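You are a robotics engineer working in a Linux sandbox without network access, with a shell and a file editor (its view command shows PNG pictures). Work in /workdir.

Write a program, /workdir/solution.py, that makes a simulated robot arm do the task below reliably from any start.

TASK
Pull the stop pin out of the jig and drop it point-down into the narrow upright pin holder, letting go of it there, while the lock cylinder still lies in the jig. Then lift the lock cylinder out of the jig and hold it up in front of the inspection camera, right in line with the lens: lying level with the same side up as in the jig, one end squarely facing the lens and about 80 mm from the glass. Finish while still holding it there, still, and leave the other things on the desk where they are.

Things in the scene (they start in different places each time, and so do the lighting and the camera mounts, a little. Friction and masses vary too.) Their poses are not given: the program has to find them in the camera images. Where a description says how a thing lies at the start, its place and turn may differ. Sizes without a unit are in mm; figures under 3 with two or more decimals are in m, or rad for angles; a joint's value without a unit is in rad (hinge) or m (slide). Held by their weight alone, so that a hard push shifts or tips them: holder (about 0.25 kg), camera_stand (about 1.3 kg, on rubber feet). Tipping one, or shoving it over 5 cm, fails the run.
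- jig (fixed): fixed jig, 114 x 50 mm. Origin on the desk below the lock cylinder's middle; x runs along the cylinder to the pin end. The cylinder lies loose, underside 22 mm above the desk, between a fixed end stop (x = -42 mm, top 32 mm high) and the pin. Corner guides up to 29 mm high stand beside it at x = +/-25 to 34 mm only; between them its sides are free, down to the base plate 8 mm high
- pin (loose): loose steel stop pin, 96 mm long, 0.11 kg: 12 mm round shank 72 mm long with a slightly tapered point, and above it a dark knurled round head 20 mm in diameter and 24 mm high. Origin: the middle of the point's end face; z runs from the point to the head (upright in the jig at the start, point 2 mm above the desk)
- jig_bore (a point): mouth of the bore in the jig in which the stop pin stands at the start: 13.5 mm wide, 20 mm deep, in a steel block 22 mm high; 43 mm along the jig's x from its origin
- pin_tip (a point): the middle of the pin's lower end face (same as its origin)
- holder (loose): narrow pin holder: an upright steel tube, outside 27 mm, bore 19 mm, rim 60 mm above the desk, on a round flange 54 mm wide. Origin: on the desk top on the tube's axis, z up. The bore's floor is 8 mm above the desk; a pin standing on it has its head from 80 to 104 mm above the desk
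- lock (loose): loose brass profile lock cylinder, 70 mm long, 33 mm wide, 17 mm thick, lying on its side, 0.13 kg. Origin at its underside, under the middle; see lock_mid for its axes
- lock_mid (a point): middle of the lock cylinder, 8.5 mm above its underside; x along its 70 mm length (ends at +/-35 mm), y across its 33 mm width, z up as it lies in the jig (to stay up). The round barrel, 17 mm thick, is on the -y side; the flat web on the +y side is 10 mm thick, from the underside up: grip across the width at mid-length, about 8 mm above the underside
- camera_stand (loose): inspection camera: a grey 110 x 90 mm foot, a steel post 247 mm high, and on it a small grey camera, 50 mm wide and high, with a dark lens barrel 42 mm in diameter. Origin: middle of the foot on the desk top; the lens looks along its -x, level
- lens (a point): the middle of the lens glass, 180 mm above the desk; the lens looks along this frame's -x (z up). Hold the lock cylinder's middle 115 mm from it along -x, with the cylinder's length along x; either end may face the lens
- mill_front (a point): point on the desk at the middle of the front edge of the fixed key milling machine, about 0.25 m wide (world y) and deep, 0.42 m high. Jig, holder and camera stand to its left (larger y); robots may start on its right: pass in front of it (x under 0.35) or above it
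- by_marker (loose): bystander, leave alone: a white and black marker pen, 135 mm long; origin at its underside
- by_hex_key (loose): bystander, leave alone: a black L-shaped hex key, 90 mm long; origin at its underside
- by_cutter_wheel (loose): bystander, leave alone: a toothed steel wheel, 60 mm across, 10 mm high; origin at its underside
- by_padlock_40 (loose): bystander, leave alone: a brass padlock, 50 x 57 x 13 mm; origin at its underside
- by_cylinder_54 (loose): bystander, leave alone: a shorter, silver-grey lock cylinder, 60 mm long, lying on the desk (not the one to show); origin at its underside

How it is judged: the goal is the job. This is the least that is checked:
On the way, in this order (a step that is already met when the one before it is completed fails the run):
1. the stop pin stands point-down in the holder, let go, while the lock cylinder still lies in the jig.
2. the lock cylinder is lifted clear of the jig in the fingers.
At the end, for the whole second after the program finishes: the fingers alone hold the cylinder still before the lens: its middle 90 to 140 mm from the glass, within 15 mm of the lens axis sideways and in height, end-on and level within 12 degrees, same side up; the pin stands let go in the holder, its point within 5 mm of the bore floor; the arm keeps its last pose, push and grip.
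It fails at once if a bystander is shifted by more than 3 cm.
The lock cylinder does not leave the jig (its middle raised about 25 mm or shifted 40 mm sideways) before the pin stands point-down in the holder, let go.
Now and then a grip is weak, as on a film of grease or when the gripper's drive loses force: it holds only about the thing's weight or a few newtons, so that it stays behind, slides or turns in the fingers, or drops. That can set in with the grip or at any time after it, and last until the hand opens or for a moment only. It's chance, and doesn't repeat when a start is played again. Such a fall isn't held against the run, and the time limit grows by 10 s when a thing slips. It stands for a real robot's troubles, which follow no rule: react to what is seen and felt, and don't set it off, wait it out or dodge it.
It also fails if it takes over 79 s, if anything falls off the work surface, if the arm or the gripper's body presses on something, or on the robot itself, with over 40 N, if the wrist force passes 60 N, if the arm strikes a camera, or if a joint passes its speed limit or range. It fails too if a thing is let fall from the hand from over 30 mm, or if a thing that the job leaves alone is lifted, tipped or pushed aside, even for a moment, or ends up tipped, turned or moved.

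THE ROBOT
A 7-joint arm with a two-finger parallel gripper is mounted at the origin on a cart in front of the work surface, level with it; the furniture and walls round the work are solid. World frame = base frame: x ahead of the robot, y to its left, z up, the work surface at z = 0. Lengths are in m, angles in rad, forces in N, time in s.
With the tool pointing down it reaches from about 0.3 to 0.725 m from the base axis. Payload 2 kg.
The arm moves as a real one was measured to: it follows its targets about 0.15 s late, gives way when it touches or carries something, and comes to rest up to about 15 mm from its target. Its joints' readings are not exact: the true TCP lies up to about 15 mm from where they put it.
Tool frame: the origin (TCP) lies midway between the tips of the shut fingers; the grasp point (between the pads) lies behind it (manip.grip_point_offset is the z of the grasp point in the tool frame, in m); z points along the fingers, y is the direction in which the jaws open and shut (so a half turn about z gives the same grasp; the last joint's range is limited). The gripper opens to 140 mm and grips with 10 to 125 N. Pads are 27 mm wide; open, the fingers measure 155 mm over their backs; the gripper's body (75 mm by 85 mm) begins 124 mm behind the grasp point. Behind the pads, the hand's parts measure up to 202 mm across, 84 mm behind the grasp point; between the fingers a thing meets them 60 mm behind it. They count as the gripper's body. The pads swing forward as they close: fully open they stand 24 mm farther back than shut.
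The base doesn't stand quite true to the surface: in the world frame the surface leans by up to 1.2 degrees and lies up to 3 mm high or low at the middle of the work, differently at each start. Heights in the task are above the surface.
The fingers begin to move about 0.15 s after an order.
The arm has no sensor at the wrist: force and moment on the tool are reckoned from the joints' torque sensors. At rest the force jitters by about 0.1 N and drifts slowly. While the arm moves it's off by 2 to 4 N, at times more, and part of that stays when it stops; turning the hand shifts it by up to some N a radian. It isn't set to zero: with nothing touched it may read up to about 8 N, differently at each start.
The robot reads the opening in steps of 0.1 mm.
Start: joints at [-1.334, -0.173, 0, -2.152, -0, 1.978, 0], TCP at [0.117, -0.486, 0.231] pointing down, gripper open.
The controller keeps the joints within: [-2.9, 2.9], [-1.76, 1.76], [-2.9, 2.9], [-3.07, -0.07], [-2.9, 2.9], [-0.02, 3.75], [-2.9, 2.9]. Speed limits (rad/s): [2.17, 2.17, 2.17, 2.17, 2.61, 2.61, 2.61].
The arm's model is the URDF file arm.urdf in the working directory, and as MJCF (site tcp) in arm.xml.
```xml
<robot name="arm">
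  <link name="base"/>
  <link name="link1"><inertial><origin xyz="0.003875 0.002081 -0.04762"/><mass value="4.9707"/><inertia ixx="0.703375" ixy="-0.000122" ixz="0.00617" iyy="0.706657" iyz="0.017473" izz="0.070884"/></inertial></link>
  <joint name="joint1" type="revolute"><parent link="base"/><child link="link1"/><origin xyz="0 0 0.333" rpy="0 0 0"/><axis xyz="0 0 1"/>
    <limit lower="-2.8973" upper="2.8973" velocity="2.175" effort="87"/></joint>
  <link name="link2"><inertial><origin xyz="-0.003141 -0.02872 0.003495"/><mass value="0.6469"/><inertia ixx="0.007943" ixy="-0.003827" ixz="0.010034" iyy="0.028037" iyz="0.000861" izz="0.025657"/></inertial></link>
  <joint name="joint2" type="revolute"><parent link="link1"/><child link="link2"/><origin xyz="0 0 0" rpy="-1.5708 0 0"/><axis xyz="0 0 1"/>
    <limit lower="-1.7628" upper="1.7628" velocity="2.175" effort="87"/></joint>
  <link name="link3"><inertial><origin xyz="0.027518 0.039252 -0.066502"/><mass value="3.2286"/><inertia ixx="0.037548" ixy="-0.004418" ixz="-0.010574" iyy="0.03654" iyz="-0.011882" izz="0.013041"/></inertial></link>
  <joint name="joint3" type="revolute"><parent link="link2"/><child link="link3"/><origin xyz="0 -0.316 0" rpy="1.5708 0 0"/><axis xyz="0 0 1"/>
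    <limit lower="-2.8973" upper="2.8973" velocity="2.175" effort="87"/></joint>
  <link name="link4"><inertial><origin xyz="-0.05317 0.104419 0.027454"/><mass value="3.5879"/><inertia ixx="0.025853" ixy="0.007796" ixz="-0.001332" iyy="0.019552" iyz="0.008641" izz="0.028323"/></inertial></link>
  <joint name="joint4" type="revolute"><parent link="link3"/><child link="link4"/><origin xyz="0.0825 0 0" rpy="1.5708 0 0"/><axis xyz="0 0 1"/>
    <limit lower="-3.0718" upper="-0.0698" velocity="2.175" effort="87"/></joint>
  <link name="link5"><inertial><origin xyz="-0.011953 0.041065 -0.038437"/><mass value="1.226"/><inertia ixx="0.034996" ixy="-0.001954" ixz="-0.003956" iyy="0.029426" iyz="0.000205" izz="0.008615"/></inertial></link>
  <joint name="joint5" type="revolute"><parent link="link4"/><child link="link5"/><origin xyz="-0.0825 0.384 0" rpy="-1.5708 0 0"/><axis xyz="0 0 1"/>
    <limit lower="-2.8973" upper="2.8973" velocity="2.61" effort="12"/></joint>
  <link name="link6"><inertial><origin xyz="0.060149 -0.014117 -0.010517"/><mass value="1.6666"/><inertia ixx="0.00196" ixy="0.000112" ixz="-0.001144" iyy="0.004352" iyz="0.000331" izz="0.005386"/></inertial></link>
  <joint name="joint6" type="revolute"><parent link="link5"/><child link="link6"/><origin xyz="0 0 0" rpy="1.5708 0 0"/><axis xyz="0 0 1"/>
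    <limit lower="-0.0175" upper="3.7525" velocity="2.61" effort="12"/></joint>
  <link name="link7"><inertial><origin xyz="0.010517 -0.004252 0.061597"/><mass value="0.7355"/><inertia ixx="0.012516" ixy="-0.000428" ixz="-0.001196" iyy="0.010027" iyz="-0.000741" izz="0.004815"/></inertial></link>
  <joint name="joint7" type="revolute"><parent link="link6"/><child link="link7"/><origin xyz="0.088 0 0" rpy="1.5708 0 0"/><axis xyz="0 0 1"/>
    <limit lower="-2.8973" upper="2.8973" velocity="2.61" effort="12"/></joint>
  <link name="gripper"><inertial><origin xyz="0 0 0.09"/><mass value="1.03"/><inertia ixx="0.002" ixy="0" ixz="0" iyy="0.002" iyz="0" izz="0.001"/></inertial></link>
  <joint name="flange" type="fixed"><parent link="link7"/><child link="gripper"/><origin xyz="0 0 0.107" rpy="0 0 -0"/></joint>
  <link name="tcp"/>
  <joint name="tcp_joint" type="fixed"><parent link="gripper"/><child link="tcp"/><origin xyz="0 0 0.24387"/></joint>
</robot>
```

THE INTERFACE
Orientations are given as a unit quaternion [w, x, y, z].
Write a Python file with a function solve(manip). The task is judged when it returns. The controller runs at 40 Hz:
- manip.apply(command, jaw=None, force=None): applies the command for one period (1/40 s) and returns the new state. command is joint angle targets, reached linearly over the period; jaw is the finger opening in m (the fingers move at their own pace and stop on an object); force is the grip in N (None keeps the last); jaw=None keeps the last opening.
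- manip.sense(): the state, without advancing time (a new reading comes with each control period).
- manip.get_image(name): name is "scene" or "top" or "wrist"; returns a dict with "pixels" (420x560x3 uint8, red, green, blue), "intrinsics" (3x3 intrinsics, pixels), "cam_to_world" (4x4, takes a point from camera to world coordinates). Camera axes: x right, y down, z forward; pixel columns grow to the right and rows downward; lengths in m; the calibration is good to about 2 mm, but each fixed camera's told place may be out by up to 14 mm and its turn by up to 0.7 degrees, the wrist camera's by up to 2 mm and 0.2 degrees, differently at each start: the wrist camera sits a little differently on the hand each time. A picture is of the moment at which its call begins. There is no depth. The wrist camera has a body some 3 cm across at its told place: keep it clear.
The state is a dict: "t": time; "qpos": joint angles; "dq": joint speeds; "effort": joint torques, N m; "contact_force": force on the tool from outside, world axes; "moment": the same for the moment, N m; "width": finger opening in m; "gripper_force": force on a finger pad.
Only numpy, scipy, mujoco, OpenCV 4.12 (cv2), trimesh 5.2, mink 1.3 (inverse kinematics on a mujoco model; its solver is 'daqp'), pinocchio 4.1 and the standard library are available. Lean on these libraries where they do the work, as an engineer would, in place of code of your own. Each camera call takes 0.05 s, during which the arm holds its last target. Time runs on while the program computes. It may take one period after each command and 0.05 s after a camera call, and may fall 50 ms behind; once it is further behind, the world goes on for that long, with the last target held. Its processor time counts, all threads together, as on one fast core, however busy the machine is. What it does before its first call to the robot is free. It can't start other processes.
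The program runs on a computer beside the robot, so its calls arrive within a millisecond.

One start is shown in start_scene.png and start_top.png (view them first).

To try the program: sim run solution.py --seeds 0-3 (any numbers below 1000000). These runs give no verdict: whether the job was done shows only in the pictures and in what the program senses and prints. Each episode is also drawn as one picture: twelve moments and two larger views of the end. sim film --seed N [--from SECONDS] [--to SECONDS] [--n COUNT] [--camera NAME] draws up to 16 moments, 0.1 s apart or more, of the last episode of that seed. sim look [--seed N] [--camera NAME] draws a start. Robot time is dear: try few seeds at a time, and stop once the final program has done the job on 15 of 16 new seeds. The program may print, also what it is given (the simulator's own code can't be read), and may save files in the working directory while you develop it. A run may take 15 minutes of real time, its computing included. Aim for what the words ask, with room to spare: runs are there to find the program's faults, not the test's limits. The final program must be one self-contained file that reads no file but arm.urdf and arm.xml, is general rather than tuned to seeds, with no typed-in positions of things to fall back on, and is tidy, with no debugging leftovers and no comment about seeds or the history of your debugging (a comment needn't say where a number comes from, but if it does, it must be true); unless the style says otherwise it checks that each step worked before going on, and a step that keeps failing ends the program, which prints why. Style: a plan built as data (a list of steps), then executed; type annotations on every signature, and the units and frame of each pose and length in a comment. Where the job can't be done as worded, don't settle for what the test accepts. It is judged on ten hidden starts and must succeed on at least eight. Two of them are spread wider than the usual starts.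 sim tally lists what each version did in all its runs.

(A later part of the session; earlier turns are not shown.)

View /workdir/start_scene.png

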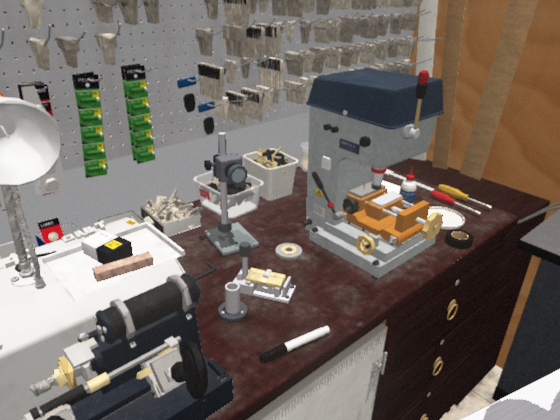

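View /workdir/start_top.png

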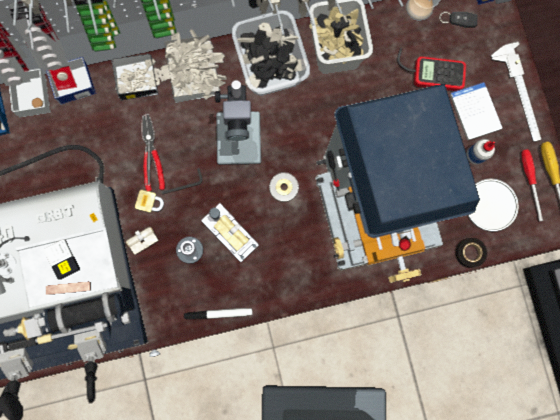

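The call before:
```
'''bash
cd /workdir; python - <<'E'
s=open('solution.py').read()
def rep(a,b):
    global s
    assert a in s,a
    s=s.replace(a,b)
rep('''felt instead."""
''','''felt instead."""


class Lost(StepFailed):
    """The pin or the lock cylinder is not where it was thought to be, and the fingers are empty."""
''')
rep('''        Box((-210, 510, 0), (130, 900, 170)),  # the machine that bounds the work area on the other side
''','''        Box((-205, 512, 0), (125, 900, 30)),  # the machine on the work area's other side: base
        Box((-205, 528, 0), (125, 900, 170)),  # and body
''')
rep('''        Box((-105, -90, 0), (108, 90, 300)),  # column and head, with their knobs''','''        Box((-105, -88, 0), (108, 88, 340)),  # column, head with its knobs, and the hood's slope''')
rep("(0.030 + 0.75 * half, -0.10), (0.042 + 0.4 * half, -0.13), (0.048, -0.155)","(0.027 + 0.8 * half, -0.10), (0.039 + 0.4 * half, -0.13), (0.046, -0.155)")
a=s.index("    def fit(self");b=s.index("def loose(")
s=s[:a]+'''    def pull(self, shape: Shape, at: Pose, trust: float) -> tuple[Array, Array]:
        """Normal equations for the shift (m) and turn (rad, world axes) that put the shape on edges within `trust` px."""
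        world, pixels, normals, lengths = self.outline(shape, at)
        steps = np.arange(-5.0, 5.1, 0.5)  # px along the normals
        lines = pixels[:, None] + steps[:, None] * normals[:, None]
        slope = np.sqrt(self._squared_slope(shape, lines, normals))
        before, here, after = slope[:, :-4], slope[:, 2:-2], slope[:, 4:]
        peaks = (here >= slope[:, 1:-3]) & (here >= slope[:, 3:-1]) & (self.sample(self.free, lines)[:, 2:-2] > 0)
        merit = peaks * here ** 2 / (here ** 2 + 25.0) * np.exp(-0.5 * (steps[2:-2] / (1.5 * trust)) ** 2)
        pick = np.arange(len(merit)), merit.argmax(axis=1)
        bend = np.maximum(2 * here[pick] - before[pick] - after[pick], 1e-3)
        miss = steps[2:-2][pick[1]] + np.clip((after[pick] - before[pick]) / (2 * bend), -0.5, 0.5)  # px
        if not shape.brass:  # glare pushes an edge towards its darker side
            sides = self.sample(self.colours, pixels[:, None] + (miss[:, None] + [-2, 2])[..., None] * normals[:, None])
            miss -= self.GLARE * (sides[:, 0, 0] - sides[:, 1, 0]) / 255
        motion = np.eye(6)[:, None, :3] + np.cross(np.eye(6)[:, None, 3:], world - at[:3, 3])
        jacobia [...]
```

View /workdir/pics/a.png

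```text
seed 0: ran (63.03 s, 4.65 s of it while the program computed)
  peaks : {'wrist_N': 5.22, 'joint_speed': 0.61}
    0.1 s  survey | 1.2 s  pass mill | 4.8 s  look over desk | 6.7 s  look at stand | 9.9 s  find pin | 10.0 s  grip pin | 'grip pin' failed: the cameras do not show the pin in the fingers. | 15.1 s  find pin | 17.1 s  grip pin | 20.8 s  lift pin | 'lift pin' failed: the pin does not come up with the fingers. | 23.7 s  find pin | 25.4 s  grip pin | 'grip pin' failed: the cameras do not show the pin in the fingers. | 29.1 s  find pin | 31.1 s  grip pin | 'grip pin' failed: the cameras do not show the pin in the fingers. | 34.8 s  find pin | 36.7 s  grip pin | 40.4 s  lift pin | 43.0 s  carry pin | 44.9 s  insert pin | 48.8 s  release pin | 50.7 s  find lock | 50.8 s  grip lock | 55.9 s  lift lock | 58.7 s  show lock | Done: the pin is in its holder and the lock cylinder is before the lens.
seed 0 drawn, picture: /workdir/pics/film_40_0.png
1 run
best  9.8 wrist JIG_WITH_PIN 0.63 [495.5 276.4   5.5] [-0.4 -0.2] tool [-166.1    1.3  201.5] [19.6 -0.3] w100.0
best  9.8 wrist HOLDER 0.83 [541.8 362.9  -0.5] [ 0.6 -0.2] tool [-128.9  -88.5  221.3] [20.5 -0.3] w100.0
best  9.8 wrist STAND 0.74 [744.  253.6  -2.3] [-0.1 -0.2] tool [ 64.7  10.3 295. ] [20.  -0.3] w100.0
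fit  9.9 wrist PIN_HEAD 0.58 [539.5 269.6   4.3] [-0.3 -0.8] tool [-126.5    6.3  217.4] [19.9  0.3] w100.0
best 12.5 wrist JIG_WITH_PIN 0.57 [497.1 274.5   4. ] [-0.6  0.1] tool [-32.4 -26.1 113.1] [-0.1 -0.7] w44.0
best 12.5 wrist PIN 0.58 [541.6 268.8   3.9] [-1.7 -1.4] tool [  3.    1.  113.6] [-1.9  0.1] w44.0
fit 14.8 wrist PIN 0.27 [540.8 269.3   4.2] [-1.3 -1.5] tool [ 2.3 -0.6 63.2] [-1.6  0.2] w16.1
best 14.8 wrist PIN 0.29 [537.7 267.2   1.3] [1.4 0.2] tool [-1.5 -0.4 66. ] [1.6 0.3] w16.1
fit 17.0 wrist PIN_HEAD 0.58 [540.5 267.7   5.1] [-0.9 -1. ] tool [  0.6  -0.3 130.5] [-0.9  0.2] w44.0
best 18.1 wrist JIG_WITH_PIN 0.58 [496.9 272.9   4.4] [-0.5  0.2] tool [-33.1 -27.8 113.4] [-0.  -0.5] w44.0
best 18.1 wrist PIN 0.57 [540.6 269.1   4.1] [-1.3 -1.7] tool [  2.   -0.9 113.8] [-1.6  0.6] w44.0
fit 20.4 wrist PIN 0.30 [540.5 269.8   4.4] [-1.4 -1.9] tool [ 2.5 -1.1 63.3] [-1.9  0.7] w17.3
best 20.4 wrist PIN 0.32 [537.8 267.7   3.3] [ 0.8 -0.6] tool [-0.9 -0.9 64.4] [0.7 0.8] w17.3
fit 21.7 wrist PIN 0.39 [540.2 268.5  12.3] [-1.1 -1.4] tool [ 1.5 -0.8 63.1] [-1.3  0.6] w17.4
best 21.7 wrist PIN 0.39 [540.  268.   12.9] [-1.  -1.2] tool [ 1.  -0.5 62.5] [-1.2  0.5] w17.4
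fit 25.3 wrist PIN_HEAD 0.58 [540.  267.7   5.2] [-1.  -1.8] tool [  3.4  -2.4 129.9] [-2.7  1.7] w44.0
best 26.4 wrist JIG_WITH_PIN 0.58 [496.5 272.8   4.2] [-0.5 -0.1] tool [-31.2 -29.1 113. ] [-0.4 -0.1] w44.0
best 26.4 wrist PIN 0.58 [541.1 268.6   4.3] [-1.8 -1.8] tool [  4.1  -1.3 113. ] [-2.4  0.7] w44.0
fit 28.8 wrist PIN 0.27 [540.8 268.9   4.6] [-1.6 -2. ] tool [ 3.4 -1.6 63.2] [-2.2  0.9] w16.1
best 28.8 wrist PIN 0.31 [537.1 266.5   1.7] [ 1.5 -0.2] tool [-1.  -1.6 66.2] [1.4 1. ] w16.1
fit 31.0 wrist PIN_HEAD 0.58 [539.8 267.3   5.3] [-0.9 -1.3] tool [  1.2  -0.8 130.2] [-1.1  0.7] w44.0
best 32.1 wrist JIG_WITH_PIN 0.57 [496.2 273.2   4.2] [-0.4 -0.2] tool [-32.9 -28.8 113.9] [-0.1  0.1] w44.0
best 32.1 wrist PIN 0.57 [541.  268.6   4.4] [-1.7 -1.8] tool [  2.4  -0.8 113.8] [-2.2  0.7] w44.0
fit 34.4 wrist PIN 0.27 [540.9 269.1   4.7] [-1.7 -2. ] tool [ 3.2 -1.5 63.2] [-2.3  0.9] w16.1
best 34.4 wrist PIN 0.30 [537.1 266.5   1.6] [ 1.6 -0.1] tool [-1.3 -1.4 66.2] [1.5 1. ] w16.1
fit 36.6 wrist PIN_HEAD 0.57 [539.9 267.4   5.5] [-0.9 -1.2] tool [  0.8  -0.3 129.9] [-1.1  0.5] w44.0
best 37.7 wrist JIG_WITH_PIN 0.57 [496.1 273.2   3.5] [-0.1 -0.1] tool [-33.1 -28.6 114.8] [0.2 0.1] w44.0
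best 37.7 wrist PIN 0.57 [541.  268.7   4.5] [-1.5 -1.8] tool [  2.2  -0.8 114.1] [-1.9  0.8] w44.0
fit 40.0 wrist PIN 0.28 [540.6 268.9   4.8] [-1.3 -1.9] tool [ 2.5 -1.4 63.3] [-1.9  0.9] w16.1
best 40.0 wrist PIN 0.31 [537.3 266.7   1.8] [ 1.6 -0.2] tool [-1.5 -1.3 66.3] [1.5 1. ] w16.1
fit 41.4 wrist PIN 0.35 [540.1 268.5  12.6] [-1.  -1.7] tool [ 1.9 -1.2 63.2] [-1.5  0.9] w16.1
best 41.4 wrist PIN 0.35 [540.  268.4  12.9] [-1.  -1.7] tool [ 1.8 -1.1 62.9] [-1.5  0.9] w16.1
best 44.5 wrist HOLDER 0.69 [543.5 361.3   4.9] [-0.1  0.4] tool [-27.    0.8 147.1] [ 0.4 -0.6] w16.1
fit 44.6 wrist PIN 0.46 [565.6 377.8  88.7] [-0.3 -1.4] tool [ 0.7 -0.8 63.5] [-0.8  0.9] w16.1
best 44.6 wrist PIN 0.47 [565.6 377.8  88.4] [-0.2 -1.4] tool [ 0.7 -0.9 63.8] [-0.7  0.9] w16.1
best 50.6 wrist PIN_HEAD 0.54 [546.5 362.5  12.2] [-1.6 -1.7] tool [  0.9   0.3 123.2] [-1.7  0.4] w44.0
fit 50.7 wrist LOCK 0.72 [496.5 274.4  33.1] [-0.3  0. ] tool [-88.6  47.2 101.3] [ 0.3 -0.4] w44.0
best 53.2 wrist JIG 0.66 [495.6 273.7   2.7] [1.  1.4] tool [-2.   0.8 54. ] [ 1.1 -1.7] w60.0
best 53.2 wrist LOCK 0.76 [497.5 274.5  33.3] [-0.1 -0.2] tool [-1.4 -0.5 24.5] [ 0.3 -0. ] w60.0
fit 55.5 wrist LOCK 0.60 [497.5 275.5  34.1] [ 1.4 -0.6] tool [ -1.3  -0.5 -16.5] [1.8 0.2] w30.0
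best 55.5 wrist LOCK 0.76 [497.1 275.3  36.5] [ 5.6 -1.5] tool [ -1.5  -0.3 -18.9] [6.1 0.4] w30.0
fit 56.8 wrist LOCK 0.80 [496.5 275.6  43.1] [ 3.6 -1.3] tool [ -1.6  -0.3 -18.1] [4.1 0.5] w30.0
best 56.8 wrist LOCK 0.81 [496.6 275.7  42.4] [ 2.  -1.1] tool [ -1.5  -0.4 -17.4] [2.4 0.5] w30.0
fit 60.2 wrist LOCK 0.76 [588.7 261.9 182.1] [-1.5 -0.4] tool [ -1.8  -0.6 -18. ] [2.7 0.7] w30.0
best 60.2 wrist LOCK 0.77 [588.4 261.9 182. ] [-3.  -0.9] tool [ -2.   -0.6 -17.9] [1.2 1.4] w30.0
fit 61.1 wrist LOCK 0.76 [588.6 261.9 182. ] [-2.  -0.7] tool [ -1.9  -0.6 -17.9] [2.2 1. ] w30.0
best 61.1 wrist LOCK 0.76 [588.5 261.9 182. ] [-2.6 -1.3] tool [ -2.   -0.5 -17.9] [1.6 1.7] w30.0
[ -6.9  13.9  11.7  -3.8  17.4   4.  -19.4  -0.9  -0.7   0.2   0.9   2.6   0.3   0.9  -0.2   7.5  -4.9   0.8  -5.7 -13.4   8.3   0.4  13.3   4.6  -9.9   2.7  -2.7   2.1]
```

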